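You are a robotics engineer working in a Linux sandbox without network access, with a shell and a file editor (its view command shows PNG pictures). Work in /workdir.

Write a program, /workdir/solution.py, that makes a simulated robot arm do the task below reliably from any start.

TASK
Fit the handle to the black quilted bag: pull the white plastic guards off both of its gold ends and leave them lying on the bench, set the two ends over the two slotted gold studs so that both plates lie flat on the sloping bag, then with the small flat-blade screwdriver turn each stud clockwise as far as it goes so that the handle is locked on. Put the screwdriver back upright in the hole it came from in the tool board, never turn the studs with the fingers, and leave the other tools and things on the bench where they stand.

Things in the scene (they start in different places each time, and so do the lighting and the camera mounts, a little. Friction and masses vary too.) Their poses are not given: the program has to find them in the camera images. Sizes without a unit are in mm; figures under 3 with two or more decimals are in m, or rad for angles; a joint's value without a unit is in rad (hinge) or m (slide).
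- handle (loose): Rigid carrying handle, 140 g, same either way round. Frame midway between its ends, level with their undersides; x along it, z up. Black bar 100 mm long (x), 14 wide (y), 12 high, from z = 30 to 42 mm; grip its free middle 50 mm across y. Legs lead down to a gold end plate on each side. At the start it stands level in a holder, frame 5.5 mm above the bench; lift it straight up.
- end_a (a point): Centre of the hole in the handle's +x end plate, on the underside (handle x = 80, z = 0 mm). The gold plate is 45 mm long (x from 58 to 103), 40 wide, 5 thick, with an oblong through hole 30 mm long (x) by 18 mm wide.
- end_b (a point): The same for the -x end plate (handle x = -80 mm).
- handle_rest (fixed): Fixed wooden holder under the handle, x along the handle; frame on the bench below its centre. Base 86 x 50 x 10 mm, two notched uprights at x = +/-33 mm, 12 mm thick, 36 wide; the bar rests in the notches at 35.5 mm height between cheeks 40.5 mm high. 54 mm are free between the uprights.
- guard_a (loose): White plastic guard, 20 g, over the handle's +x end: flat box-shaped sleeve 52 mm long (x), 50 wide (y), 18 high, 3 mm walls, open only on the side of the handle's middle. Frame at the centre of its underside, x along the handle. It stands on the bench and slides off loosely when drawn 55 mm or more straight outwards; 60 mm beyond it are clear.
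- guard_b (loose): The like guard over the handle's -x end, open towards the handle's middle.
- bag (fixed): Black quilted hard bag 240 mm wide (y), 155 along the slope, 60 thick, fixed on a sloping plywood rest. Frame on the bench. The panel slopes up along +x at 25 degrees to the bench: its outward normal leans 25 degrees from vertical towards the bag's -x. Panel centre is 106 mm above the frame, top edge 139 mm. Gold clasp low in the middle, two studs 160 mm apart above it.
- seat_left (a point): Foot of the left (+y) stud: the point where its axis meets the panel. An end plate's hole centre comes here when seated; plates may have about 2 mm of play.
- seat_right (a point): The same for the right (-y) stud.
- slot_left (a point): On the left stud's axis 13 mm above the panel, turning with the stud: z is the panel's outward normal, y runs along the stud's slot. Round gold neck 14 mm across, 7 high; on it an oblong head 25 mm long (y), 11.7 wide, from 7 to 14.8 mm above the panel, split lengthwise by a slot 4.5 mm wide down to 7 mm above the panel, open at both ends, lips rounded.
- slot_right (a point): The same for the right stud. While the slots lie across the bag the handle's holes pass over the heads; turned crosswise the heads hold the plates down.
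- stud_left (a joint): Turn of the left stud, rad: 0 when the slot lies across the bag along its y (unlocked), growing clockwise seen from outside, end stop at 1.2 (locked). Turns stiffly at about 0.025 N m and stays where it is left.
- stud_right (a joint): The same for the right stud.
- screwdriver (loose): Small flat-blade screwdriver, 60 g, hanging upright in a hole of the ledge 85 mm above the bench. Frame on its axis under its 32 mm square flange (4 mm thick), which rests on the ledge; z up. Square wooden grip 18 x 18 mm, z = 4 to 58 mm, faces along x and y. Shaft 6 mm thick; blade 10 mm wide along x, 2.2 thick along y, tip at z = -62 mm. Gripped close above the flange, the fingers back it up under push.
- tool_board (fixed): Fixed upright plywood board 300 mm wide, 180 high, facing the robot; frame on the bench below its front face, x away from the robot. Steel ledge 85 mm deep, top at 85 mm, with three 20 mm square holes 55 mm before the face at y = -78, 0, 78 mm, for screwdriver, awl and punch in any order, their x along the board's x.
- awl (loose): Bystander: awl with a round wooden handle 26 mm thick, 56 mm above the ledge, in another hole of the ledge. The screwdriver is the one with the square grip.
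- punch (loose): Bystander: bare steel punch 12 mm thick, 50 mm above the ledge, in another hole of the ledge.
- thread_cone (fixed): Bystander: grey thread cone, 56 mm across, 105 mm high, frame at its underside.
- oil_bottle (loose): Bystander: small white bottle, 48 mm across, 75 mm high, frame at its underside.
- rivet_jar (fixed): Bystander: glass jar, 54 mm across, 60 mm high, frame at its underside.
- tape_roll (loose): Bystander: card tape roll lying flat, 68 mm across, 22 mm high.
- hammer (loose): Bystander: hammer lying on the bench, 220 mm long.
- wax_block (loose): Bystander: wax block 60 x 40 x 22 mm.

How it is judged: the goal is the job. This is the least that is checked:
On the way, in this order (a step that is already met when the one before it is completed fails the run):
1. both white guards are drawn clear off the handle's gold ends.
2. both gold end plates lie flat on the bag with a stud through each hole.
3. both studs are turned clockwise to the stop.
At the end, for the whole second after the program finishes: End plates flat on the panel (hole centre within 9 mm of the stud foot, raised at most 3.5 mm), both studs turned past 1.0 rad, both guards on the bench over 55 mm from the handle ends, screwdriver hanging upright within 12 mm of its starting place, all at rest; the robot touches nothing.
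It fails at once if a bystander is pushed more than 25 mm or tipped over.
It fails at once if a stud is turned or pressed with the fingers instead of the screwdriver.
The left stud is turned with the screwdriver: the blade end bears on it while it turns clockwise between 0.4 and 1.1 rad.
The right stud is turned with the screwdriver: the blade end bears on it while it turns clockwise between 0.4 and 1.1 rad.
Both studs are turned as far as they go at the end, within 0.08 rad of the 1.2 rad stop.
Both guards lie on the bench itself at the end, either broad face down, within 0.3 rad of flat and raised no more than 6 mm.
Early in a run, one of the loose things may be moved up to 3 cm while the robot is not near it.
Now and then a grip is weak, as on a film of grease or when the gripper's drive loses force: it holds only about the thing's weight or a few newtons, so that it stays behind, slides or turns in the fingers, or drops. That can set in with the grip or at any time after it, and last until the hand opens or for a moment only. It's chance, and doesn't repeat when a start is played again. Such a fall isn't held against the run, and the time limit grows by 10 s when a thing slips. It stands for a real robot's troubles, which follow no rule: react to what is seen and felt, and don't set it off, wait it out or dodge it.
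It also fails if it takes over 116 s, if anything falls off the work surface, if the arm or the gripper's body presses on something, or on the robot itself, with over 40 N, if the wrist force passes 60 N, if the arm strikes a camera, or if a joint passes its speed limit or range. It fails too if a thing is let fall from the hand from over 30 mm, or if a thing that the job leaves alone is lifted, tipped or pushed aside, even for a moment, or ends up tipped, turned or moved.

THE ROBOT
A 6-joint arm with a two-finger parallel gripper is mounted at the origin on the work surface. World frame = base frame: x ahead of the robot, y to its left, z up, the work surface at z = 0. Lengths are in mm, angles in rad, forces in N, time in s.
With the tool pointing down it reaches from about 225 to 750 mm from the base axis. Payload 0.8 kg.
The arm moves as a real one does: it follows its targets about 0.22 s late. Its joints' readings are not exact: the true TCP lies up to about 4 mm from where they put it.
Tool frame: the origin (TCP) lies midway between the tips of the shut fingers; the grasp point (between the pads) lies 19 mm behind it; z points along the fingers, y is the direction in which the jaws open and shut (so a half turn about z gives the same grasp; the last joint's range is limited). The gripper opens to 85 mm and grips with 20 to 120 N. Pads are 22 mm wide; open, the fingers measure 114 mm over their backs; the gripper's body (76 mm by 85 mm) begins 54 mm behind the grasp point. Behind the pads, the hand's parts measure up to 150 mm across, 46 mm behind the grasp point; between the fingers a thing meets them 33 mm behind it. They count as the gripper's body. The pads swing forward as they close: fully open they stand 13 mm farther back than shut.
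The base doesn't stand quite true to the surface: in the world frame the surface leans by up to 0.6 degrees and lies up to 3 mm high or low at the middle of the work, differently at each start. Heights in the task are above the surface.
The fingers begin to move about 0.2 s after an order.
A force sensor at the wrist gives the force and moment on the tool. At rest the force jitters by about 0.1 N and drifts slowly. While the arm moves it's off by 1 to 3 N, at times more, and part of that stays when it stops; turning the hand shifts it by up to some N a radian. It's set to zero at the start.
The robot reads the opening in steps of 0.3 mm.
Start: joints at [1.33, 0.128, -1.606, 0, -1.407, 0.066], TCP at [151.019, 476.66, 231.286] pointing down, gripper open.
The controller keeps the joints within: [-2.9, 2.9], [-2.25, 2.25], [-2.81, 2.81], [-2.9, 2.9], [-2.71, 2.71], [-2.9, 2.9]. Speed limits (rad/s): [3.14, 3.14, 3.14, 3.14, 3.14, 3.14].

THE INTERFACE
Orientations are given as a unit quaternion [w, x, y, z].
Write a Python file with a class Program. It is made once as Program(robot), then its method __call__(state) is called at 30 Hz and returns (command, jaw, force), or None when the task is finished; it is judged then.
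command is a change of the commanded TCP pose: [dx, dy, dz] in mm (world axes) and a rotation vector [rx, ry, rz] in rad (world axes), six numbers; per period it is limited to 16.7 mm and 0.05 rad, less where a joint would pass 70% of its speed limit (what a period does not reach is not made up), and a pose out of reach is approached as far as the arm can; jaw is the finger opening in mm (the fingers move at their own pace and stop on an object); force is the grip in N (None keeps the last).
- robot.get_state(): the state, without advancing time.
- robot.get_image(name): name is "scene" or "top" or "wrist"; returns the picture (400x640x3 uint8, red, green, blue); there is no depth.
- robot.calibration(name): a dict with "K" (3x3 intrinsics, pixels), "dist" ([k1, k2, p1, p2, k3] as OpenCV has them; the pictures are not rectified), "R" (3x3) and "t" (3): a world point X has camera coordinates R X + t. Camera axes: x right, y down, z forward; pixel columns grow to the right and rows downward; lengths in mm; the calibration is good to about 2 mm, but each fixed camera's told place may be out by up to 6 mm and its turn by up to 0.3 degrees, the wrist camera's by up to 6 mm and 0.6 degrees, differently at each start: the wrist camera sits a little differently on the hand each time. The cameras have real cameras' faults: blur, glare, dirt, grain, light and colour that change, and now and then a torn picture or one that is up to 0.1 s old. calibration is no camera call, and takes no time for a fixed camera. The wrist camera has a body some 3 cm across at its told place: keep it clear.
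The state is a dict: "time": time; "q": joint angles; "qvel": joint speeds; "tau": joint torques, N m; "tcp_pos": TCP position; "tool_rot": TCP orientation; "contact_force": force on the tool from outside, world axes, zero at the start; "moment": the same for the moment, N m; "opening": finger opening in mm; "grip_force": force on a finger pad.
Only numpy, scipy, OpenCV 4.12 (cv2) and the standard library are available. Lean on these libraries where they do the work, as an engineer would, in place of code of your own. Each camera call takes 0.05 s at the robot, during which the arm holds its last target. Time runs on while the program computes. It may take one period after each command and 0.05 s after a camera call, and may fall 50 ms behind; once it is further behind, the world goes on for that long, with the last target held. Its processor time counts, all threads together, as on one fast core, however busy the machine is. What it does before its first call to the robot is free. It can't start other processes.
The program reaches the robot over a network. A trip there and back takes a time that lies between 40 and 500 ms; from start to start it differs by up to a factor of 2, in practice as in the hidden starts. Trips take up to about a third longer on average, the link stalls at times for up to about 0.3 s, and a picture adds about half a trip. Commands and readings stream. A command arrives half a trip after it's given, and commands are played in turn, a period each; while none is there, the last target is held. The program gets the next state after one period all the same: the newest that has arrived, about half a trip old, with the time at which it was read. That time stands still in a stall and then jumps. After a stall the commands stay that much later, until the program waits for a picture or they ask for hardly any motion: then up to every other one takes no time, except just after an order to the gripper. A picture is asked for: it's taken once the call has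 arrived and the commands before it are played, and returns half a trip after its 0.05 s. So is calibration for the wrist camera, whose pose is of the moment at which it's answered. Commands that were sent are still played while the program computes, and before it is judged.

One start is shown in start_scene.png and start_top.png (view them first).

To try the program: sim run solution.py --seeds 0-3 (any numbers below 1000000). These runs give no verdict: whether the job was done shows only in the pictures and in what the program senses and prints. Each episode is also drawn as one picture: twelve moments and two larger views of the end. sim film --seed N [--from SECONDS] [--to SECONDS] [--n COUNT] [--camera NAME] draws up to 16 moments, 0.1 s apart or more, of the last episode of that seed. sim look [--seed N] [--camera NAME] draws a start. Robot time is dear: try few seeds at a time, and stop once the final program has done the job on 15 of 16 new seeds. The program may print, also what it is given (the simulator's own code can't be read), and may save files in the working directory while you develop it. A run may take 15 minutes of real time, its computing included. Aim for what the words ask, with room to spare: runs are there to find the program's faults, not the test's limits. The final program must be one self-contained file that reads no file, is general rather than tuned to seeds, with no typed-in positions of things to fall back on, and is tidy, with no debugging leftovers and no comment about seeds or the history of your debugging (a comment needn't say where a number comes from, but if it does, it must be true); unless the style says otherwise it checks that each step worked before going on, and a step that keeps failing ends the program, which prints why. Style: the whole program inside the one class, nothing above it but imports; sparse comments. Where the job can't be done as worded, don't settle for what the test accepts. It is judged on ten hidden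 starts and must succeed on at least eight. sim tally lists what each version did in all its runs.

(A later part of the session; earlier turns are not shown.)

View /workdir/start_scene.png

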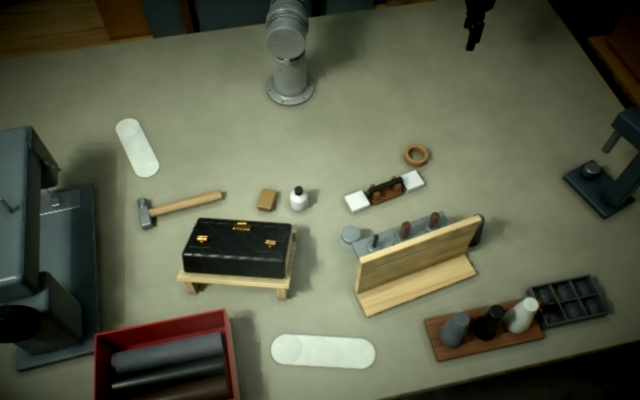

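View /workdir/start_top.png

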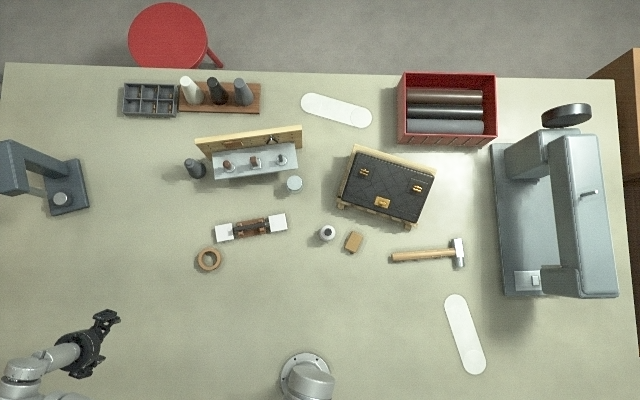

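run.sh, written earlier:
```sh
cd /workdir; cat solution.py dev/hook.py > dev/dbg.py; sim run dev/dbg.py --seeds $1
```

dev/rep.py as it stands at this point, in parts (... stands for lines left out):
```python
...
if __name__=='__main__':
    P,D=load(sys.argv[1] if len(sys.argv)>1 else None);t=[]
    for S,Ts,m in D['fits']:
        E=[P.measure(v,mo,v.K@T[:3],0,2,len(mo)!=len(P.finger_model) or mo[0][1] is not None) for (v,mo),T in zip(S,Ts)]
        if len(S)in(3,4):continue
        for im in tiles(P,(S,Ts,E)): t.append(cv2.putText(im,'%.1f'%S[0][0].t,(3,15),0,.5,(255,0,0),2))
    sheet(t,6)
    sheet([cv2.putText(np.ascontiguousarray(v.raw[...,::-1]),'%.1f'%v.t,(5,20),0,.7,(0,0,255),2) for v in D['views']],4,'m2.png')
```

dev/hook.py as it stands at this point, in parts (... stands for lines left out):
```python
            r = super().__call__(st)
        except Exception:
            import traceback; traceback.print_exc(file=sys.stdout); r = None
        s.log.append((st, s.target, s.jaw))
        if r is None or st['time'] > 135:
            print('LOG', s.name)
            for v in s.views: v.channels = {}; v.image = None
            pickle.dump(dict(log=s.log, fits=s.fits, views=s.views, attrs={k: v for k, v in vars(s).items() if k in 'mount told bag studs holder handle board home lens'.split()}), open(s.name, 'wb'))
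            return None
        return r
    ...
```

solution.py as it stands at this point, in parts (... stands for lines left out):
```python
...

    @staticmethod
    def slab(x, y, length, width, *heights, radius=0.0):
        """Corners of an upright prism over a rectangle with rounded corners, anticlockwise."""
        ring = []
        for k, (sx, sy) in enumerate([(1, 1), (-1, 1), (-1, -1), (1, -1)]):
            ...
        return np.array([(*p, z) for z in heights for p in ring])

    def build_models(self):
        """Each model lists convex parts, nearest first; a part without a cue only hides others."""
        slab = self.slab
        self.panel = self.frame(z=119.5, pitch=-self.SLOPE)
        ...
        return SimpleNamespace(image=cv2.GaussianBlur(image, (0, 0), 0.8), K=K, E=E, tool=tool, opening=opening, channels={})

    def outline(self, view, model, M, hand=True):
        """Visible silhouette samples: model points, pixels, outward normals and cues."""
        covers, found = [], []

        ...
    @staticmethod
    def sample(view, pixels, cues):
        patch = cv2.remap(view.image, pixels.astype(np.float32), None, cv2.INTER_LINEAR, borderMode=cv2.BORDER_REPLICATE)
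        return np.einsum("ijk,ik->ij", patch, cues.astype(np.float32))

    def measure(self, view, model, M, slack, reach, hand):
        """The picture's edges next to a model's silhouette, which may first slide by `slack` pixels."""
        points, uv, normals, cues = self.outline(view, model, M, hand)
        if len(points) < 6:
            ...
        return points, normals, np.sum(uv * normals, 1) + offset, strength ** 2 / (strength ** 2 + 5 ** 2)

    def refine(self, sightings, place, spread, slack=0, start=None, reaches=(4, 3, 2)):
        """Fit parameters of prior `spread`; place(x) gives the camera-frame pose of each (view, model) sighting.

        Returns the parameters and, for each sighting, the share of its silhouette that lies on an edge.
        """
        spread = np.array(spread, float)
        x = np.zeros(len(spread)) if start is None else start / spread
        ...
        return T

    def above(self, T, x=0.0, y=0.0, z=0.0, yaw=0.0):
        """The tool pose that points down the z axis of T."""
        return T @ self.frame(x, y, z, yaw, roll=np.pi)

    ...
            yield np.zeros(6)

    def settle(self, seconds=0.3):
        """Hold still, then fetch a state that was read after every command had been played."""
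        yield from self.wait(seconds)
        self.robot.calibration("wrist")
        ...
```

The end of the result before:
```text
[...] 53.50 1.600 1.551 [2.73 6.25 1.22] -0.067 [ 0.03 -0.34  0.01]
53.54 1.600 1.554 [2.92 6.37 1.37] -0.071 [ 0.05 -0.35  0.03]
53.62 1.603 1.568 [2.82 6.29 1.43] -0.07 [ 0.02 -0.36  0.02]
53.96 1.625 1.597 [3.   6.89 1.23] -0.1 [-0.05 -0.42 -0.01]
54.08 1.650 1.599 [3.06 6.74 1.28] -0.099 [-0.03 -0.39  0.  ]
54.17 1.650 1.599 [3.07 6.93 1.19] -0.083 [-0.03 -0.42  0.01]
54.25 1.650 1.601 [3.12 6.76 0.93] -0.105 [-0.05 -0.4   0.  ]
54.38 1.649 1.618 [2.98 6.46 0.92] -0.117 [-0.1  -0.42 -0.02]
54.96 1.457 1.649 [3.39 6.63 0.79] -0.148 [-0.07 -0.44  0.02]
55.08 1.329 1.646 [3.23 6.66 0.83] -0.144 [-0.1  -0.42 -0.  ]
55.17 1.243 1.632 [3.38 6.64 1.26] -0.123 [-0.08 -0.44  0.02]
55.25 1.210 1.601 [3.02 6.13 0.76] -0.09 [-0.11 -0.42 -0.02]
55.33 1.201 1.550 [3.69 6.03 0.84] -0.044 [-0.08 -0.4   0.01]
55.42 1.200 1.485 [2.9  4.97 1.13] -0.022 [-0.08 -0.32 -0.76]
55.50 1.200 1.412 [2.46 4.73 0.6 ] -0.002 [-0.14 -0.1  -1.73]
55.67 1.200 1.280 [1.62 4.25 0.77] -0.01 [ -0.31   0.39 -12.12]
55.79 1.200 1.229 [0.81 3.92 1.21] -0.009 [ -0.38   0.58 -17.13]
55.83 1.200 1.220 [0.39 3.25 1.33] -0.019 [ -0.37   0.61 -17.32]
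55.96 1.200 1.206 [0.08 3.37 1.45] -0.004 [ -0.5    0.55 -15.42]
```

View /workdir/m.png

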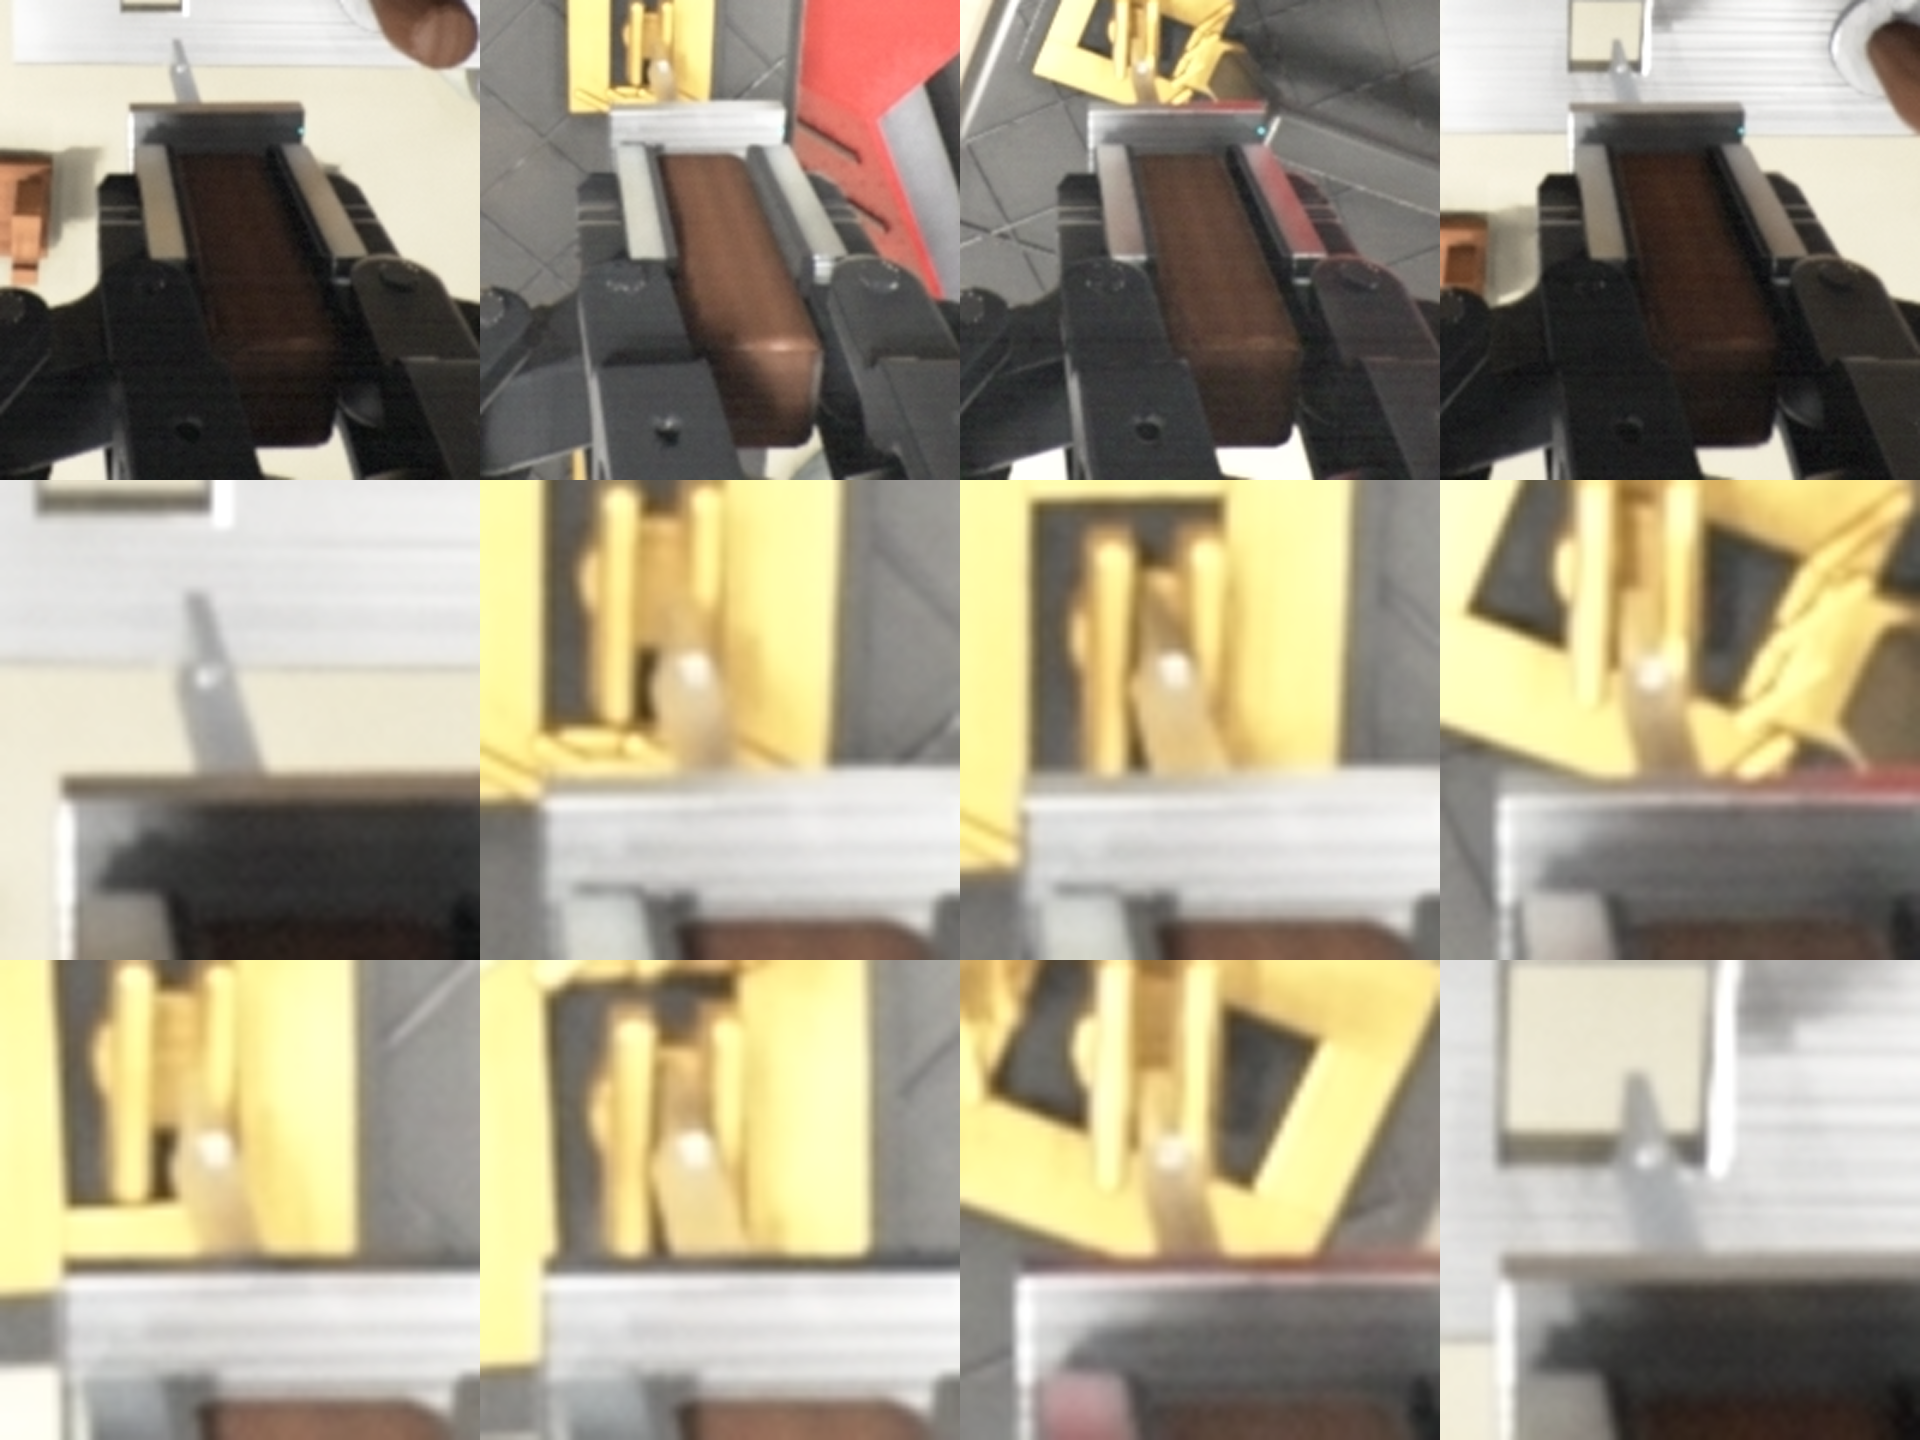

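```bash
cd /workdir; cat > solution.py <<'E'
from itertools import product
from types import SimpleNamespace

import cv2
import numpy as np
from scipy.optimize import least_squares
from scipy.spatial.transform import Rotation


class Program:
    """Fits the handle to the bag and locks it on. Poses are 4x4 matrices in mm."""

    # Edge cues: weights of red, green and blue whose sum is higher inside an outline than outside.
    DARK = (-0.33, -0.34, -0.33)
    WHITE = (0.1, 0.3, 0.6)
    GOLD = (0.6, 0.3, -0.9)
    PLAIN = (-0.6, -0.3, 0.9)
    BRASS = (0.9, 0.1, -0.6)
    HOLE = (-0.9, -0.1, 0.6)
    RED = (0.7, -0.9, -0.2)
    ANY = (0.0, 0.0, 0.0)

    STOP = 1.2
    BLADE = 62.0

    def __init__(self, robot):
        self.robot = robot
        self.jaw, self.force = 85.0, 40.0
        self.width = None
        self.build_models()
        self.steps = self.job()

    def __call__(self, state):
        self.state = state
        try:
            return next(self.steps), self.jaw, self.force
        except StopIteration:
            return None
        except RuntimeError as why:
            print("Stopped:", why)
            return None

    # ---- the job

    def job(self):
        yield from self.survey()
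        yield from self.find_studs()
        yield from self.strip_guards()
        yield from self.fit_handle()
        yield from self.find_screwdriver()
        yield from self.lock_studs()
        print("Handle fitted and locked, screwdriver back in its hole.")

    def survey(self):
        """Place the wrist camera on the hand by the open fingers, and find the things roughly."""
        self.target = self.tool()
        self.lens = self.robot.calibration("wrist")
        for _ in range(4):
            self.first = yield from self.look(0)
            self.mount = self.told = np.linalg.inv(self.first.E @ self.first.tool)
            self.tweak, match = self.refine([(self.first, self.finger_model)],
                                            lambda x: [np.linalg.inv(self.twist(x) @ self.told)],
                                            [4, 4, 4, .004, .004, .004], slack=27)
            if match[0] > 0.55:
                break
        else:
            raise RuntimeError("the wrist camera does not show the fingers clearly")
        self.mount = self.twist(self.tweak) @ self.told
        bag_model = [(self.carry(self.panel, points), cue) for points, cue in self.bag_model]
        for _ in range(3):
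            self.fixed = self.overview()
            bag, score = self.search_bench(self.fixed, bag_model, -60, 60)
            self.holder, other = self.search_bench(self.fixed, self.holder_model, 0, 180)
            if min(score, other) > 0.3:
                self.bag = bag @ self.panel
                return
        raise RuntimeError("the fixed cameras do not show the bag and the handle")

    def find_studs(self):
        """Fit the bag, the studs' angles and the camera mount together to three close views."""
        start = self.above(self.bag, -20, 0, 105)
        yield from self.go(self.raised(start @ self.frame(-60, -150), 260), start, speed=450)
        for _ in range(3):
            view = yield from self.look()
            guess, _ = self.search([view], self.bag_model, self.bag, (30, 30), self.angles(-6, 6, 1.5), 2)
            x, seen = np.r_[self.tweak, np.zeros(8)], [(view, 0), (view, 1)]

            def unpack(x):
                bag = guess @ self.twist(x[6:12])
                return self.twist(x[:6]) @ self.told, bag, x[12:]

            def place(x):
                mount, bag, turns = unpack(x)
                return [self.extrinsic(view, mount) @ self.stud(bag, side, turns[side])
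                        for view, side in seen] + [np.linalg.inv(mount)]

            for side, y in ((None, 0), (1, -135), (0, 10)):
                if side is not None:
                    yield from self.go(self.above(self.bag, 0, y, 60, np.pi / 2))
                    seen.append(((yield from self.look()), side))
                x, match = self.refine([(view, self.stud_model) for view, _ in seen] + [(self.first, self.finger_model)],
                                       place, [4, 4, 4, .005, .005, .005, 10, 10, 5, .006, .006, .05, .06, .06],
                                       slack=9, start=x, reaches=(3, 2))
                self.mount, self.bag, self.turns = unpack(x)
            if match[2:4].min() > 0.5 and match[:2].mean() > 0.3:
                return
            yield from self.go(start)
        raise RuntimeError("the studs cannot be located well enough")

    def strip_guards(self):
        for attempt in range(6):
            self.jaw = 85
            pose = self.above(self.holder, 25, 0, 170)
            yield from self.go(*([] if attempt else [self.raised(self.target, 230)]), pose)
            view = yield from self.look()
            if not attempt:
                self.board, _ = self.search_bench(self.fixed, self.board_model, -60, 60)
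            holder, _ = self.search([view], self.rest_model, self.holder, (24, 24), self.angles(-8, 8, 2), 1.5)
            guards = [self.search([view], self.guard_model, holder @ self.frame(112 * side), (45, 14),
                                  self.angles(-12, 12, 3), 1.5)[0] for side in (1, -1)]
            guards = [self.fit([view], self.guard_model, guard, [3, 3, 1, .002, .002, .05]) for guard in guards]
            if min(match for _, match in guards) < 0.3:
                continue
            out = [abs((np.linalg.inv(holder) @ guard)[0, 3]) - 84 for guard, _ in guards]
            if max(out) < 4:
                holder, _ = self.fit([view], self.holder_model, holder, [5, 5, 3, .005, .005, .05], 4)
            else:
                holder, _ = self.fit([view], self.rest_model, holder, [3, 3, .5, .002, .002, .01], 3)
            self.holder = holder
            if min(out) > 53:
                self.last = view
                return
            for side, (guard, _) in zip((1, -1), guards):
                guard, _ = self.fit([view], self.guard_model, self.on_plane(holder, guard), [3, 3, .2, .001, .001, .02])
                rest = 57.5 + 84 - abs((np.linalg.inv(holder) @ guard)[0, 3])
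                if rest > 3:
                    yield from self.pull_guard(guard, side, rest)
        raise RuntimeError("the guards do not come off")

    def pull_guard(self, guard, side, distance):
        # Held by its inner end, so that the fingers stay within the space that the guard has passed.
        grip = self.above(guard, -21 * side, 0, 4)
        end = self.frame(*(self.holder[:3, 0] * side * distance + (0, 0, 0.7))) @ grip
        self.jaw, self.force = 59, 25
        yield from self.go(self.raised(grip, 70), self.raised(grip, 30), grip, speed=(350, 250, 90))
        if (yield from self.close(50, 42)):
            self.width = None
            yield from self.go(end, speed=100)
            yield from self.wait(0.1)
        yield from self.release(59)
        yield from self.go(self.raised(self.target, 70), speed=250)

    def fit_handle(self):
        handle = self.see_handle(self.last, self.holder @ self.frame(z=5.5), 8)
        for _ in range(4):
            if handle is None:
                handle = yield from self.find_handle()
            yield from self.carry_handle(handle)
            self.jaw = 85
            seat = self.bag @ self.frame(yaw=np.pi / 2)
            if np.linalg.norm(self.target[:3, 3] - seat[:3, 3]) < 120:
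                yield from self.go(self.above(seat, -10, 0, 150))
                for _ in range(2):
                    handle = self.see_handle((yield from self.look(0.5)), seat, 8)
                    if handle is not None and self.seated(seat, handle):
                        return
            handle = None
        raise RuntimeError("the handle does not get seated on the studs")

    def seated(self, seat, handle):
        ends = np.array([[80.0, 0, 0], [-80, 0, 0]])
        gap = self.carry(np.linalg.inv(seat) @ handle, ends) - ends
        return np.abs(gap).max() < 5.5

    def see_handle(self, view, near, half):
        guess, _ = self.search([view], self.bare_model, near, (half, half), self.angles(-half / 2, half / 2, 2), 1.5)
        handle, match = self.fit([view], self.handle_model, guess, [3, 3, 3, .005, .02, .03], 3)
        return handle if match > 0.4 else None

    def find_handle(self):
        raise RuntimeError("the handle is lost")

    def carry_handle(self, handle):
        """Take the handle to the studs and let it go; returns early if it is lost on the way."""
        seat = self.bag @ self.frame(yaw=np.pi / 2)
        grip = self.above(handle, z=17)
        held = self.frame(z=17, roll=np.pi)

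        def hover(z, x=0.0, y=0.0):
            return seat @ self.frame(x, y, z) @ np.linalg.inv(held)

        self.jaw, self.force = 34, 50
        yield from self.go(grip @ self.frame(z=-45), grip, speed=(300, 110))
        if (yield from self.close(13)) and (yield from self.go(
                grip @ self.frame(z=-40), self.raised(grip, 175), self.raised(hover(70), 190), hover(42), speed=(100, 280, 330, 150))):
            for x, y in ((0, 0), (0, 0), (2, 0), (-2, 0), (0, 2), (0, -2)):
                held = (yield from self.in_hand(self.handle_model, held))
                if held is None:
                    break
                yield from self.go(hover(18, x, y), speed=90)
                yield from self.press(hover(-1, x, y), hover(-4, x, y))
                if self.lost() or (np.linalg.inv(seat) @ self.target @ held)[2, 3] < 7:
                    break
                yield from self.go(hover(42), speed=90)
            else:
                raise RuntimeError("the end plates do not pass over the studs")
        yield from self.release(40)
        yield from self.go(self.target @ self.frame(z=-40), speed=150)

    def find_screwdriver(self):
        for _ in range(3):
            pose = self.above(self.board, -112, 10, 220)
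            yield from self.go(self.raised(pose, 240), pose)
            views = [(yield from self.look())]
            board, _ = self.search(views, self.board_model[1:], self.board, (36, 36), self.angles(-8, 8, 2), 2)
            board, _ = self.fit(views, self.ledge_model, board @ self.frame(z=self.holder[2, 3] - board[2, 3]),
                                [5, 5, 1.5, .004, .004, .05])
            holes = [board @ self.frame(-55, y, 85) for y in (-78, 0, 78)]

            def rank():
                fits = [self.fit(views, self.grip_model, hole, [3, 3, .3, .003, .003, .02], 6) for hole in holes]
                rivals = [self.fit(views, self.awl_model, hole, [3, 3, .3, .003, .003, .02], 6)[1] for hole in holes]
                return sorted(((match - rival, match, pose) for (pose, match), rival in zip(fits, rivals)), key=lambda f: -f[0] - f[1])

            yield from self.go(self.above(rank()[0][2], -35, 0, 110))
            views = [(yield from self.look())]
            lead, match, self.home = rank()[0]
            if lead > 0.1 and match > 0.45:
                return
        raise RuntimeError("the screwdriver cannot be told from the other tools")

    def lock_studs(self):
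        todo, spot = [0, 1], self.home
        for _ in range(4):
            if (yield from self.take_screwdriver(spot)):
                for side in list(todo):
                    if not (yield from self.turn_stud(side)):
                        break
                    todo.remove(side)
            spot = yield from self.hang_screwdriver()
            if not todo:
                return
        raise RuntimeError("a stud does not reach its stop")

    def take_screwdriver(self, spot):
        grip = self.above(spot, z=9)
        self.held = self.frame(z=9, roll=np.pi)
        self.jaw, self.force = 38, 50
        yield from self.go(self.raised(grip, 170), grip, speed=(300, 110))
        return (yield from self.close(17.6)) and (yield from self.go(self.raised(grip, 180), self.raised(grip, 250), speed=(130, 280)))

    def turn_stud(self, side):
        def hover(z, turn, x=0.0, y=0.0):
            tip = self.stud(self.bag, side, turn) @ self.frame(yaw=np.pi / 2) @ self.frame(x, y, z + self.BLADE)
            return tip @ np.linalg.inv(self.held)

        start = self.turns[side]
        if not (yield from self.go(hover(75, start), hover(42, start), speed=(330, 150))):
            return False
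        for y in (0, 1.3, -1.3):
            held = yield from self.in_hand(self.driver_model, self.held)
            if held is None:
                return False
            self.held = held
            yield from self.go(hover(17.5, start, 0, y), speed=90)
            yield from self.press(hover(8.3, start, 0, y))
            depth = (np.linalg.inv(self.bag) @ self.target @ held @ self.frame(z=-self.BLADE))[2, 3]
            if depth < 11.5:
                depth = max(depth, 8.3) + (0.7 if depth > 8.5 else 0)
                yield from self.go(hover(depth, start, 0, y), hover(depth, self.STOP + 0.2), speed=30, spin=0.9)
                felt = yield from self.turn_to_stop(lambda turn: hover(depth, turn))
                yield from self.go(hover(depth, self.STOP + 0.08), hover(24, self.STOP + 0.08),
                                   hover(42, self.STOP, -45), speed=(60, 60, 150), spin=0.9)
                start = self.turns[side] = self.see_turn((yield from self.look()), side)
                if start > self.STOP - (0.12 if felt else 0.04):
                    return (yield from self.go(hover(70, self.STOP, -45), speed=200))
            if not (yield from self.go(hover(42, start), speed=120)):
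                return False
        return False

    def turn_to_stop(self, pose):
        """Turn on past the blade's play in the slot until the stop is felt."""
        yield from self.settle(0.2)
        free = self.wrench()[5]
        for turn in np.arange(0.42, 0.75, 0.08):
            yield from self.go(pose(self.STOP + turn), spin=0.5, blend=5)
            yield from self.settle()
            print("   turn", turn, self.wrench(), free, self.state["opening"])
            if free - self.wrench()[5] > 0.06:
                return True
        return False

    def see_turn(self, view, side):
        stud, _ = self.scan(view, self.lips_model, self.stud(self.bag, side, 0.6),
                            [-.7, 0, .7], [-.7, 0, .7], [0], [0], [0], np.arange(-0.8, 0.8, 0.04))
        stud, _ = self.fit([view], self.lips_model, stud, [.7, .7, .2, .001, .001, .05], reaches=(1.5, 1.5))
        print("   stud angle", -self.heading(np.linalg.inv(self.bag) @ stud))
        return -self.heading(np.linalg.inv(self.bag) @ stud)

    def hang_screwdriver(self):
        def hover(z):
            return self.home @ self.frame(z=z) @ np.linalg.inv(self.held)

        if self.width and not self.lost():
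            yield from self.go(self.raised(self.target, 255), hover(160), hover(self.BLADE + 35), speed=(330, 330, 200))
            for _ in range(3):
                held = yield from self.in_hand(self.driver_model, self.held)
                if held is None:
                    break
                self.held = held
                yield from self.go(hover(self.BLADE + 3), speed=100)
                if not (yield from self.press(hover(self.BLADE - 4))):
                    yield from self.go(hover(6), speed=90)
                    yield from self.press(hover(-0.5))
                    break
                yield from self.go(hover(self.BLADE + 35), speed=100)
            else:
                raise RuntimeError("the screwdriver does not enter its hole")
        yield from self.release(38)
        yield from self.go(self.raised(self.target, 180), self.above(self.home, -35, 0, 110), speed=200)
        for _ in range(2):
            view = yield from self.look()
            spot, match = self.fit([view], self.grip_model, self.home, [5, 5, .3, .01, .01, .1], 15)
            if match > 0.4:
                return spot
        raise RuntimeError("the screwdriver is not in its hole")

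    def in_hand(self, model, held):
        """The pose in the tool frame of the thing in the fingers, which may have slid or turned; None if it is gone."""
        for _ in range(3):
            view = yield from self.look()
            if self.lost():
                break
            pivot = view.tool @ self.frame(z=-19)
            about = [(self.carry(np.linalg.inv(pivot) @ view.tool @ held, points), cue) for points, cue in model]
            moved, _ = self.scan(view, about, pivot, np.arange(-4, 4.1, 1), [0], np.arange(-6, 24.1, 1.5), [0], np.arange(-.3, .31, .03), [0])
            moved = moved @ np.linalg.inv(pivot) @ view.tool @ held
            pose, match = self.fit([view], model, moved, [2, .4, 2, .003, .03, .003], reaches=(2.5, 2, 1.5))
            pose = np.linalg.inv(view.tool) @ pose
            print("   in hand", pose[:3, 3], pose[0, 2], pose[2, 0], "was", held[:3, 3], match)
            if match > 0.25:
                return held
        return None

    # ---- motion

    def tool(self):
        T = np.eye(4)
        T[:3, :3] = Rotation.from_quat(self.state["tool_rot"], scalar_first=True).as_matrix()
        T[:3, 3] = self.state["tcp_pos"]
        return T

    def wrench(self):
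        R = self.target[:3, :3]
        return np.r_[R.T @ self.state["contact_force"], R.T @ self.state["moment"]]

    def lost(self):
        return self.width is not None and self.state["opening"] < self.width - 6

    def step_to(self, T):
        turn = Rotation.from_matrix(T[:3, :3] @ self.target[:3, :3].T).as_rotvec()
        command, self.target = np.r_[T[:3, 3] - self.target[:3, 3], turn], T
        return command

    def go(self, *poses, speed=380.0, spin=1.35, blend=9):
        """Move through poses with rounded corners, at a speed for each leg; False if the load is lost."""
        legs, last = [], self.target
        for pose, pace in zip(poses, np.broadcast_to(speed, len(poses))):
            shift, turn = pose[:3, 3] - last[:3, 3], Rotation.from_matrix(pose[:3, :3] @ last[:3, :3].T).as_rotvec()
            legs.append((shift, turn, int(30 * max(np.linalg.norm(shift) / pace, np.linalg.norm(turn) / spin)) + 1))
            last = pose
        ticks = np.array([leg[2] for leg in legs])
        window = np.hanning(blend + 2)[1:-1]
        rates = [np.convolve(rate, window / window.sum()) for rate in np.repeat(np.diag(1 / ticks), ticks, axis=1)]
        origin = self.target
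        for shares in np.cumsum(rates, axis=1).T:
            T = origin.copy()
            for (shift, turn, _), share in zip(legs, shares):
                T[:3, 3] += share * shift
                T[:3, :3] = cv2.Rodrigues(share * turn)[0] @ T[:3, :3]
            yield self.step_to(T)
        return not self.lost()

    def press(self, *poses):
        """Creep through poses, stopping at each; on contact, stay where it was met and return True."""
        yield from self.settle(0.25)
        free = self.wrench()[2]
        for pose in poses:
            for command in self.go(pose, speed=8, blend=1):
                yield command
                if free - self.wrench()[2] > 5:
                    break
            else:
                yield from self.settle(0.25)
            if free - self.wrench()[2] > 3:
                print("   contact", free - self.wrench()[2])
                back = (np.linalg.inv(self.target) @ self.tool())[2, 3]
                yield from self.go(self.target @ self.frame(z=min(back, 0)), speed=100, blend=1)
                return True
        return False

    def wait(self, seconds):
        for _ in range(round(30 * seconds)):
            yield np.zeros(6)

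    def settle(self, seconds=0.3):
        """Hold still, then fetch a state that was read after every command had been played."""
        yield from self.wait(seconds)
        self.robot.calibration("wrist")
        self.state = self.robot.get_state()

    def close(self, width, jaw=0):
        yield from self.wait(0.15)
        self.jaw = jaw
        yield from self.settle(0.65)
        if abs(self.state["opening"] - width) < 3:
            self.width = width
        return self.width is not None

    def release(self, jaw):
        self.jaw, self.width = jaw, None
        yield from self.wait(0.5)

    # ---- geometry

    @staticmethod
    def frame(x=0.0, y=0.0, z=0.0, yaw=0.0, pitch=0.0, roll=0.0):
        T = np.eye(4)
        T[:3, :3] = Rotation.from_euler("ZYX", [yaw, pitch, roll]).as_matrix()
        T[:3, 3] = x, y, z
        return T

    @staticmethod
    def twist(v):
        T = np.eye(4)
        T[:3, :3] = cv2.Rodrigues(np.array(v[3:6], float))[0]
        T[:3, 3] = v[:3]
        return T

    @staticmethod
    def carry(T, points):
        return points @ T[:3, :3].T + T[:3, 3]

    @staticmethod
    def heading(T):
        return np.arctan2(T[1, 0], T[0, 0])

    @staticmethod
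    def angles(low, high, step):
        return np.radians(np.arange(low, high + step / 2, step))

    def project(self, M, points):
        p = self.carry(M, points)
        return p[:, :2] / p[:, 2:]

    def above(self, T, x=0.0, y=0.0, z=0.0, yaw=0.0):
        """The tool pose that points down the z axis of T."""
        return T @ self.frame(x, y, z, yaw, roll=np.pi)

    def raised(self, T, height):
        return self.frame(z=max(height - T[2, 3], 0)) @ T

    def on_plane(self, plane, T):
        local = np.linalg.inv(plane) @ T
        return plane @ self.frame(local[0, 3], local[1, 3], 0, self.heading(local))

    def stud(self, bag, side, turn):
        return bag @ self.twist([0, (80, -80)[side], 0, 0, 0, -turn])

    @staticmethod
    def slab(x, y, length, width, *heights, radius=0.0):
        """Corners of an upright prism over a rectangle with rounded corners, anticlockwise."""
        ring = [(x + sx * (length / 2 - radius) + radius * np.cos(a), y + sy * (width / 2 - radius) + radius * np.sin(a))
                for k, (sx, sy) in enumerate([(1, 1), (-1, 1), (-1, -1), (1, -1)])
                for a in np.linspace(k, k + 1, 5 if radius else 1) * np.pi / 2]
        return np.array([(*p, z) for z in heights for p in ring])

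    def build_models(self):
        """Each model lists convex parts, nearest first; a part without a cue only hides others."""
        slab = self.slab

        def turned(*sections):
            return np.vstack([slab(0, 0, size, size, z, radius=size / 2 - 0.01) for z, size in sections])

        self.finger_model = [(slab(0, y, 26, 30, -50, -70), None) for y in (-50, 50)]
        self.finger_model += [(slab(0, y, 14, 8, -19, -50), None) for y in (-53, 53)]
        self.finger_model += [(np.vstack([slab(0, y, 17, 6.8, -13), slab(0, y, 20.3, 6.8, -13.7),
                                          slab(0, y, 21.6, 6.8, -15.5, -50)]), self.DARK) for y in (-45.9, 45.9)]

        # The bag's frame lies on the panel midway between the studs, x up the slope.
        self.panel = self.frame(z=119.5, pitch=-np.radians(25))
        self.bag_model = [(slab(-73, 0, 28, 44, 2), self.GOLD), (slab(0, 80, 12, 25, 13), self.GOLD),
                          (slab(0, -80, 12, 25, 13), self.GOLD), (slab(-32, 0, 155, 240, -3), self.DARK)]
        self.lips_model = [(slab(x, 0, 3.2, 24.6, 13.3, radius=1.5), self.ANY) for x in (-4.05, 4.05)]
        self.stud_model = [(np.vstack([slab(x, 0, 3.3, 24.6, 13, radius=1.6), slab(x, 0, 3.3, 21.5, 7),
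                                       slab(x, 0, 1.4, 22.6, 14.5)]), self.BRASS) for x in (-4.05, 4.05)]
        self.stud_model.append((turned((2, 13.7), (7, 13.7)), self.BRASS))

        self.guard_model = [(slab(0, 0, 52, 50, 18), self.WHITE)]
        self.rest_model = [(slab(0, 0, 104, 14, 46), self.DARK), (slab(0, 0, 86, 50, 10), self.RED)]
        self.holder_model = self.rest_model + [(slab(x, 0, 52, 50, 18), self.WHITE) for x in (-84, 84)]
        self.bare_model = [(slab(0, 0, 104, 14, 41), self.DARK)]
        self.handle_model = [(slab(0, 0, 104, 14, 31, 41), None), (slab(0, 0, 122, 20, 5, 30), None)]
        for side in (-1, 1):
            hole = (slab(80 * side, 0, 30, 18, 5), self.HOLE)
            self.bare_model += [hole, (slab(80.5 * side, 0, 45, 40, 5), self.BRASS)]
            self.handle_model += [hole, (slab(80.5 * side, 0, 45, 40, 0, 5), self.BRASS)]

        self.board_model = [(slab(7.5, 0, 15, 300, 180), self.GOLD)]
        self.board_model += [(slab(-55, y, 18, 18, 135), self.DARK) for y in (-78, 0, 78)]
        self.board_model += [(slab(-42.5, 0, 85, 250, 85), self.PLAIN)]
        self.ledge_model = [(slab(-42.5, 0, 85, 250, 85), self.ANY)]
        grip = np.vstack([slab(0, 0, 17.6, 17.6, 6, 56, radius=2.5), slab(0, 0, 14.5, 14.5, 4, 58)])
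        self.grip_model = [(grip, self.DARK)]
        self.awl_model = [(turned((5, 14), (20, 21), (38, 26), (48, 23), (56, 14)), self.DARK)]
        self.driver_model = [(grip, self.ANY), (slab(0, 0, 32, 32, 4), self.ANY), (slab(0, 0, 32, 32, 0), self.ANY),
                             (turned((0, 6), (-48, 6)), self.ANY), (slab(0, 0, 10, 2.2, -48, -62), self.ANY)]

    # ---- vision

    def look(self, seconds=0.35):
        yield from self.wait(seconds)
        picture = self.robot.get_image("wrist")
        self.state = self.robot.get_state()
        return self.make_view(picture, self.lens, self.tool(), self.state["opening"])

    def overview(self):
        return [self.make_view(self.robot.get_image(name), self.robot.calibration(name)) for name in ("top", "scene")]

    def make_view(self, picture, calibration, tool=None, opening=85):
        K, E = np.array(calibration["K"], float), np.eye(4)
        E[:3, :3], E[:3, 3] = calibration["R"], calibration["t"]
        image = cv2.undistort(picture, K, np.array(calibration["dist"], float)).astype(np.float32)
        return SimpleNamespace(image=cv2.GaussianBlur(image, (0, 0), 0.8), K=K, E=E, tool=tool, opening=opening)

    def extrinsic(self, view, mount=None):
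        if view.tool is None:
            return view.E
        return np.linalg.inv(view.tool @ (self.mount if mount is None else mount))

    def search_bench(self, views, model, low, high):
        """Search all of the bench that the arm can reach in front of it."""
        return self.search(views, model, self.frame(480), (280, 500), self.angles(low, high, 4), 4, play=3)

    def search(self, views, model, base, half, yaws, cell, play=1):
        """Best pose in the plane of `base` for a model of flat parts, by voting on edges in plan views."""
        nx, ny = (2 * np.array(half) / cell).astype(int) + 1
        marks = []
        for ring, cue in model:
            for a, b in zip(ring, np.roll(ring, -1, 0)):
                count = int(np.ceil(np.linalg.norm(b - a) / (4 * cell)))
                marks += [(a + (b - a) * (k + 0.5) / count, np.arctan2(a[0] - b[0], b[1] - a[1]), cue) for k in range(count)]
        pad = int(max(np.hypot(*p[:2]) for p, _, _ in marks) / cell) + 2
        x0, y0 = -np.array(half) - pad * cell
        votes = np.zeros((len(yaws), nx, ny), np.float32)
        for view in views:
            M, own, fields = view.K @ (self.extrinsic(view) @ base)[:3], np.zeros_like(votes), {}
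            channels = {cue: cv2.transform(view.image, np.array([cue], np.float32)) for cue in {cue for _, cue in model}}
            for p, angle, cue in marks:
                z = round(p[2] / (2 * cell)) * 2 * cell
                if (z, cue) not in fields:
                    H = M @ [[0, cell, x0], [cell, 0, y0], [0, 0, z], [0, 0, 1]]
                    plan = cv2.warpPerspective(channels[cue], H, (ny + 2 * pad, nx + 2 * pad),
                                               flags=cv2.INTER_LINEAR | cv2.WARP_INVERSE_MAP, borderMode=cv2.BORDER_REPLICATE)
                    gy, gx = (cv2.Sobel(plan, -1, 1 - k, k, scale=-1 / 8) for k in (0, 1))
                    size = cv2.magnitude(gx, gy)
                    size += 1.5 + 2 * np.median(size[::5, ::5])
                    fields[z, cue] = gx / size, gy / size
                gx, gy = fields[z, cue]
                for plane, yaw in zip(own, yaws):
                    c, s = np.cos(yaw), np.sin(yaw)
                    i, j = pad + round((c * p[0] - s * p[1]) / cell), pad + round((s * p[0] + c * p[1]) / cell)
                    cv2.scaleAdd(gx[i:i + nx, j:j + ny], np.cos(angle + yaw), plane, plane)
                    cv2.scaleAdd(gy[i:i + nx, j:j + ny], np.sin(angle + yaw), plane, plane)
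            for total, plane in zip(votes, own):
                total += 0.8 * cv2.dilate(plane, np.ones((play, play))) + 0.2 * plane
        k, i, j = np.unravel_index(votes.argmax(), votes.shape)
        pose = base @ self.frame(cell * i - half[0], cell * j - half[1], 0, yaws[k])
        return pose, votes[k, i, j] / len(marks) / len(views)

    def outline(self, view, model, M):
        """Visible silhouette samples: model points, pixels, outward normals and cues."""
        def hull(points, matrix):
            pixels = self.project(matrix, points)
            order = cv2.convexHull(pixels.astype(np.float32), returnPoints=False).ravel()
            side = np.roll(pixels[order], -1, 0) - pixels[order]
            length = np.linalg.norm(side, axis=1) + 1e-9
            return points[order], pixels[order], side[:, ::-1] * (1, -1) / length[:, None], length

        fingers, found = [], []
        if view.tool is not None and model is not self.finger_model:
            gap, back = view.opening / 2, -13 * (view.opening / 85) ** 2
            for side in (-1, 1):
                for part in (self.slab(0, side * (gap + 7.5), 22, 15, back, -45), self.slab(0, side * (gap + 27), 32, 54, back - 42, -66)):
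                    fingers.append(hull(part, view.K @ np.linalg.inv(self.mount)[:3]))
        hulls = [hull(points, M) for points, _ in model]
        for i, ((ring, pixels, normals, length), (_, cue)) in enumerate(zip(hulls, model)):
            if cue is None:
                continue
            ends = np.cumsum(length)
            along = np.arange(1, ends[-1], np.clip(ends[-1] / 60, 2, 5))
            k = np.searchsorted(ends, along)
            at = ring[k] + (np.roll(ring, -1, 0) - ring)[k] * (1 - (ends[k] - along) / length[k])[:, None]
            uv = self.project(M, at)
            keep = np.all((uv > 6) & (uv < np.array(view.image.shape[1::-1]) - 7), 1)
            alike = [hulls[j] for j in range(i + 1, len(model)) if model[j][1] == cue != self.ANY]
            for _, corners, outward, _ in fingers + hulls[:i] + alike:
                keep &= (uv @ outward.T - np.sum(corners * outward, 1)).max(1) > 1
            found.append(np.c_[at, uv, normals[k], np.tile(cue, (len(k), 1))][keep])
        return np.split(np.vstack(found), [3, 5, 7], axis=1)

    @staticmethod
    def contrast(view, pixels, across, cues):
        """How strongly each row of pixels lies on an edge of its cue, measured over +-across."""
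        inner, outer = (cv2.remap(view.image, (pixels + side * across[:, None]).astype(np.float32), None,
                                  cv2.INTER_LINEAR, borderMode=cv2.BORDER_REPLICATE) for side in (-1, 1))
        step, free = inner - outer, ~cues.any(1)
        value = np.einsum("ijk,ik->ij", step, cues.astype(np.float32))
        value[free] = np.linalg.norm(step[free], axis=2) / np.sqrt(3)
        return value

    def scan(self, view, model, base, *grids):
        """The best pose among `base` moved by every combination of three shifts and three turns."""
        M = view.K @ (self.extrinsic(view) @ base)[:3]
        points, _, normals, cues = self.outline(view, model, M)
        few = slice(None, None, len(points) // 90 + 1)
        moves = np.array(list(product(*grids)))
        moved = np.einsum("mij,nj->nmi", Rotation.from_rotvec(moves[:, 3:]).as_matrix(), points[few], optimize=True) + moves[:, :3]
        pixels = self.project(M, moved.reshape(-1, 3)).reshape(-1, len(moves), 2)
        value = self.contrast(view, pixels, normals[few], cues[few])
        score = np.mean(value / (abs(value) + 15), 0)
        return base @ self.twist(moves[score.argmax()]), score.max()

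    def measure(self, view, model, M, slack, reach):
        """The picture's edges next to a model's silhouette, which may first slide by `slack` pixels."""
        points, uv, normals, cues = self.outline(view, model, M)
        if len(points) < 6:
            return None
        if slack:
            few = slice(None, None, len(points) // 80 + 1)
            shifts = np.array(list(product(np.arange(-slack, slack + 0.1, 1.5), repeat=2)))
            value = self.contrast(view, uv[few, None] + shifts, 1.2 * normals[few], cues[few])
            uv = uv + shifts[np.sum(value / (abs(value) + 20), 0).argmax()]
        steps = np.arange(-reach - 0.5, reach + 0.6, 0.5)
        fall = self.contrast(view, uv[:, None] + normals[:, None] * steps[:, None], 0.5 * normals, cues)
        peak = (fall[:, 1:-1] >= fall[:, :-2]) & (fall[:, 1:-1] >= fall[:, 2:])
        k = 1 + np.argmax(peak * fall[:, 1:-1] / (1 + (steps[1:-1] / reach) ** 2), 1)
        rows = np.arange(len(k))
        a, b, c = (fall[rows, k + d] for d in (-1, 0, 1))
        offset = steps[k] + np.clip(0.25 * (c - a) / np.maximum(2 * b - a - c, 1e-6), -0.25, 0.25)
        strength = np.maximum(b, 0) * peak[rows, k - 1]
        return points, normals, np.sum(uv * normals, 1) + offset, strength ** 2 / (strength ** 2 + 4 ** 2)

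    def refine(self, sightings, place, spread, slack=0, start=None, reaches=(4, 3, 2)):
        """Fit parameters of prior `spread`; place(x) gives the camera-frame pose of each (view, model) sighting.

        Returns the parameters and, for each sighting, the share of its silhouette that lies on an edge.
        """
        spread = np.array(spread, float)
        x = np.zeros(len(spread)) if start is None else start / spread

        def misfits(x):
            for (view, _), T, edge in zip(sightings, place(x * spread), edges):
                if edge is None:
                    yield np.zeros(1), np.zeros(1)
                else:
                    yield np.sum(self.project(view.K @ T[:3], edge[0]) * edge[1], 1) - edge[2], edge[3]

        def residuals(x):
            return np.concatenate([x] + [np.arcsinh(2 * r) * w * 5 / np.sqrt(len(w) + 30) for r, w in misfits(x)])

        for reach in reaches:
            edges = [self.measure(view, model, view.K @ T[:3], slack, reach)
                     for (view, model), T in zip(sightings, place(x * spread))]
            x, slack = least_squares(residuals, x, method="lm", ftol=1e-3, xtol=1e-3, max_nfev=8 * (len(x) + 1)).x, 0
        return x * spread, np.array([np.mean(w * (abs(r) < 1.2)) for r, w in misfits(x)])

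    def fit(self, views, model, guess, spread, slack=0, reaches=(4, 3, 2)):
        starts = [self.extrinsic(view) @ guess for view in views]
        x, match = self.refine([(view, model) for view in views], lambda x: [T @ self.twist(x) for T in starts],
                               spread, slack, reaches=reaches)
        return guess @ self.twist(x), match.min()
E
python3 - <<'E'
s=open('dev/rep.py').read()
s=s.replace(",0,2,len(mo)!=len(P.finger_model) or mo[0][1] is not None)",",0,2)").replace("P.measure(v,mo,","P.measure(v,P.finger_model if len(mo)==6 and mo[3][1] is None else mo,").replace("sheet(t,6)","sheet([cv2.resize(i,(240,240),interpolation=cv2.INTER_AREA) for i in t],8)")
open('dev/rep.py','w').write(s)
s=open('dev/hook.py').read()
s=s.replace("        s.log.append((st, s.target, s.jaw))","""        s.log.append((st, s.target, s.jaw))
        if s.width:
            g = (round(st['opening']), round(st['grip_force'] / 10))
            if g != getattr(s, 'g', None): print('  %.2f grip' % st['time'], round(st['opening'], 1), round(st['grip_force'], 1))
            s.g = g""").replace("home lens","home lens held turns")
open('dev/hook.py','w').write(s)
E
sh dev/run.sh 11; python3 dev/rep.py
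```

```text
seed 11: ran (70.33 s, 1.48 s of it while the program computed)
  peaks (forces smoothed over 0.04 s; joint_speed as a share of its limit): {'wrist_N': 22.06, 'joint_speed': 0.56}
  printed:
      0.4 fit finger_model [ 4.46 -1.65 -0.32 -0.1   0.02  0.06] [0.92]
      0.4 search [ 588. -232.] -28.0 0.60
      0.4 search [428. 228.] 80.0 0.61
      4.2 search [ 593.08 -230.17] -28.0 0.61
      4.2 fit stud_model [ 4.5  -1.65 -0.35 -0.09  0.08  0.07 -1.36 -3.27 -0.49 -0.09  0.05 -0.65  0.68  3.45] [0.66 0.45 0.92]
      6.3 fit stud_model [ 4.45 -1.9   0.11  0.5   0.16 -0.05 -1.28 -1.4  -1.47 -0.23  0.   -0.24  0.85  2.97] [0.72 0.37 0.6  0.83]
      7.7 fit stud_model [ 4.91 -1.89 -0.57  0.64  0.58  0.25 -0.46 -0.08 -4.49  0.09 -0.07 -0.24  1.52  1.9 ] [0.67 0.47 0.57 0.61 0.9 ]
      10.1 search [704. 104.] 4.0 0.35
      10.1 search [432.26 234.87] 80.0 0.37
      10.1 search [446.99 315.53] 80.0 0.92
      10.1 search [419.73 152.29] 80.0 0.86
      10.1 fit guard_model [ 0.13  0.52 -0.62  0.   -0.    0.37] [0.96]
      10.1 fit guard_model [-0.44  0.77 -0.85  0.   -0.01  0.06] [0.91]
      10.1 fit holder_model [-1.78 -0.85 -3.37 -0.04 -0.09  0.39] [0.69]
      10.1 fit guard_model [-0.05 -0.25  0.05 -0.    0.   -0.07] [0.98]
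      14.4 fit guard_model [-1.62 -0.17  0.01 -0.    0.    0.07] [0.91]
      20.2 search [433.04 234.44] 80.4 0.39
      20.2 search [456.72 371.41] 80.4 0.74
      20.2 search [408.11  93.12] 80.4 0.87
      20.2 fit guard_model [ 0.82  0.55  0.88 -0.   -0.   -0.61] [0.98]
      20.2 fit guard_model [ 1.14 -0.18  0.75 -0.    0.04  0.62] [0.98]
      20.2 fit rest_model [ 0.   -0.16 -0.03 -0.02  0.   -0.16] [0.47]
      20.2 search [432.12 234.09] 80.2 0.58
      20.2 fit handle_model [-0.26 -0.9   1.05 -0.    0.29  0.03] [0.89]
      22.10 grip 13.1 52.3
      25.7 fit handle_model [ 0.22 -0.22 -1.83 -0.02 -0.04 -0.1 ] [0.82]
       in hand [-2.78  0.22 18.83] -0.00072976582871981 -0.0007302750220141774 was [ 0.  0. 17.] 0.8156202
       contact 7.027514374823463
      31.5 search [ 591.41 -231.63] 61.8 0.66
      31.5 fit handle_model [-0.18 -0.24  2.69 -0.    0.05  0.17] [0.78]
      33.3 search [715.69 108.83] 6.0 0.58
      33.3 fit ledge_model [ 0.11 -0.49  3.   -0.02  0.04 -1.07] [0.7]
      33.3 fit grip_model [-0.67  2.7  -0.01 -0.02 -0.02  0.41] [0.38]
      33.3 fit grip_model [ 4.02 -2.86  0.    0.01 -0.02  0.2 ] [0.26]
      33.3 fit grip_model [-0.54 -0.39 -0.05  0.04 -0.    0.45] [0.61]
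      33.3 fit awl_model [ 0.05  1.1  -0.05 -0.01 -0.01  0.09] [0.41]
      33.3 fit awl_model [ 5.76 -0.62 -0.02  0.    0.01 -0.01] [0.32]
      33.3 fit awl_model [ 1.47 -0.84  0.02 -0.01 -0.01  0.11] [0.43]
      34.6 fit grip_model [ 0.11  1.95 -0.01 -0.01  0.02  0.44] [0.42]
      34.6 fit grip_model [ 4.29 -2.36 -0.   -0.02 -0.02 -0.  ] [0.35]
      34.6 fit grip_model [-0.59  0.36 -0.04 -0.04 -0.01  0.3 ] [0.67]
      34.6 fit awl_model [ 0.19  0.17 -0.06  0.01  0.03  0.12] [0.59]
      34.6 fit awl_model [ 4.95  1.16 -0.02  0.    0.01 -0.01] [0.28]
      34.6 fit awl_model [-0.79  1.78  0.    0.01 -0.   -0.04] [0.42]
      36.58 grip 17.5 49.8
      40.1 fit driver_model [-0.37 -0.08  0.02  0.06  0.21  0.01] [0.71]
       in hand [-0.37  0.08  8.98] 0.0037207473683659896 0.003720610688730578 was [0. 0. 9.] 0.70896506
       contact 13.867609216102785
       turn 0.42 [ 0.13  1.54  1.81 -0.43 -0.08 -0.12] -0.0421939905240152 17.52
      48.0 fit lips_model [ 0.07 -0.1  -0.    0.    0.   -0.57] [0.85]
       stud angle 1.2499866367952124
      50.4 fit driver_model [-0.04 -0.29 -0.19  0.02 -0.03 -0.  ] [0.76]
       in hand [-2.04  0.29 12.19] -0.0005121057508974266 -0.0005120939547220377 was [0. 0. 9.] 0.7577134
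       contact 14.692323927152307
       turn 0.42 [ 0.62  3.66  1.07 -0.97  0.03 -0.13] -0.025929566446276826 17.52
      58.5 fit lips_model [ 0.12 -0.16 -0.    0.    0.    0.08] [0.79]
       stud angle 1.238654460113826
      61.7 fit driver_model [ 0.17 -0.15 -0.28 -0.03 -0.8  -0.02] [0.84]
       in hand [-1.68  0.15 10.77] 0.016076903694539117 0.016076738269969422 was [0. 0. 9.] 0.8402693
       contact 4.230175052573634
      68.9 fit grip_model [-0.92  0.66 -0.03 -0.13 -0.03  0.65] [0.72]
    Handle fitted and locked, screwdriver back in its hole.
    LOG dev/d/r9217996116.pkl
seed 11 drawn, picture: /workdir/pics/film_4_11.png
1 run
```

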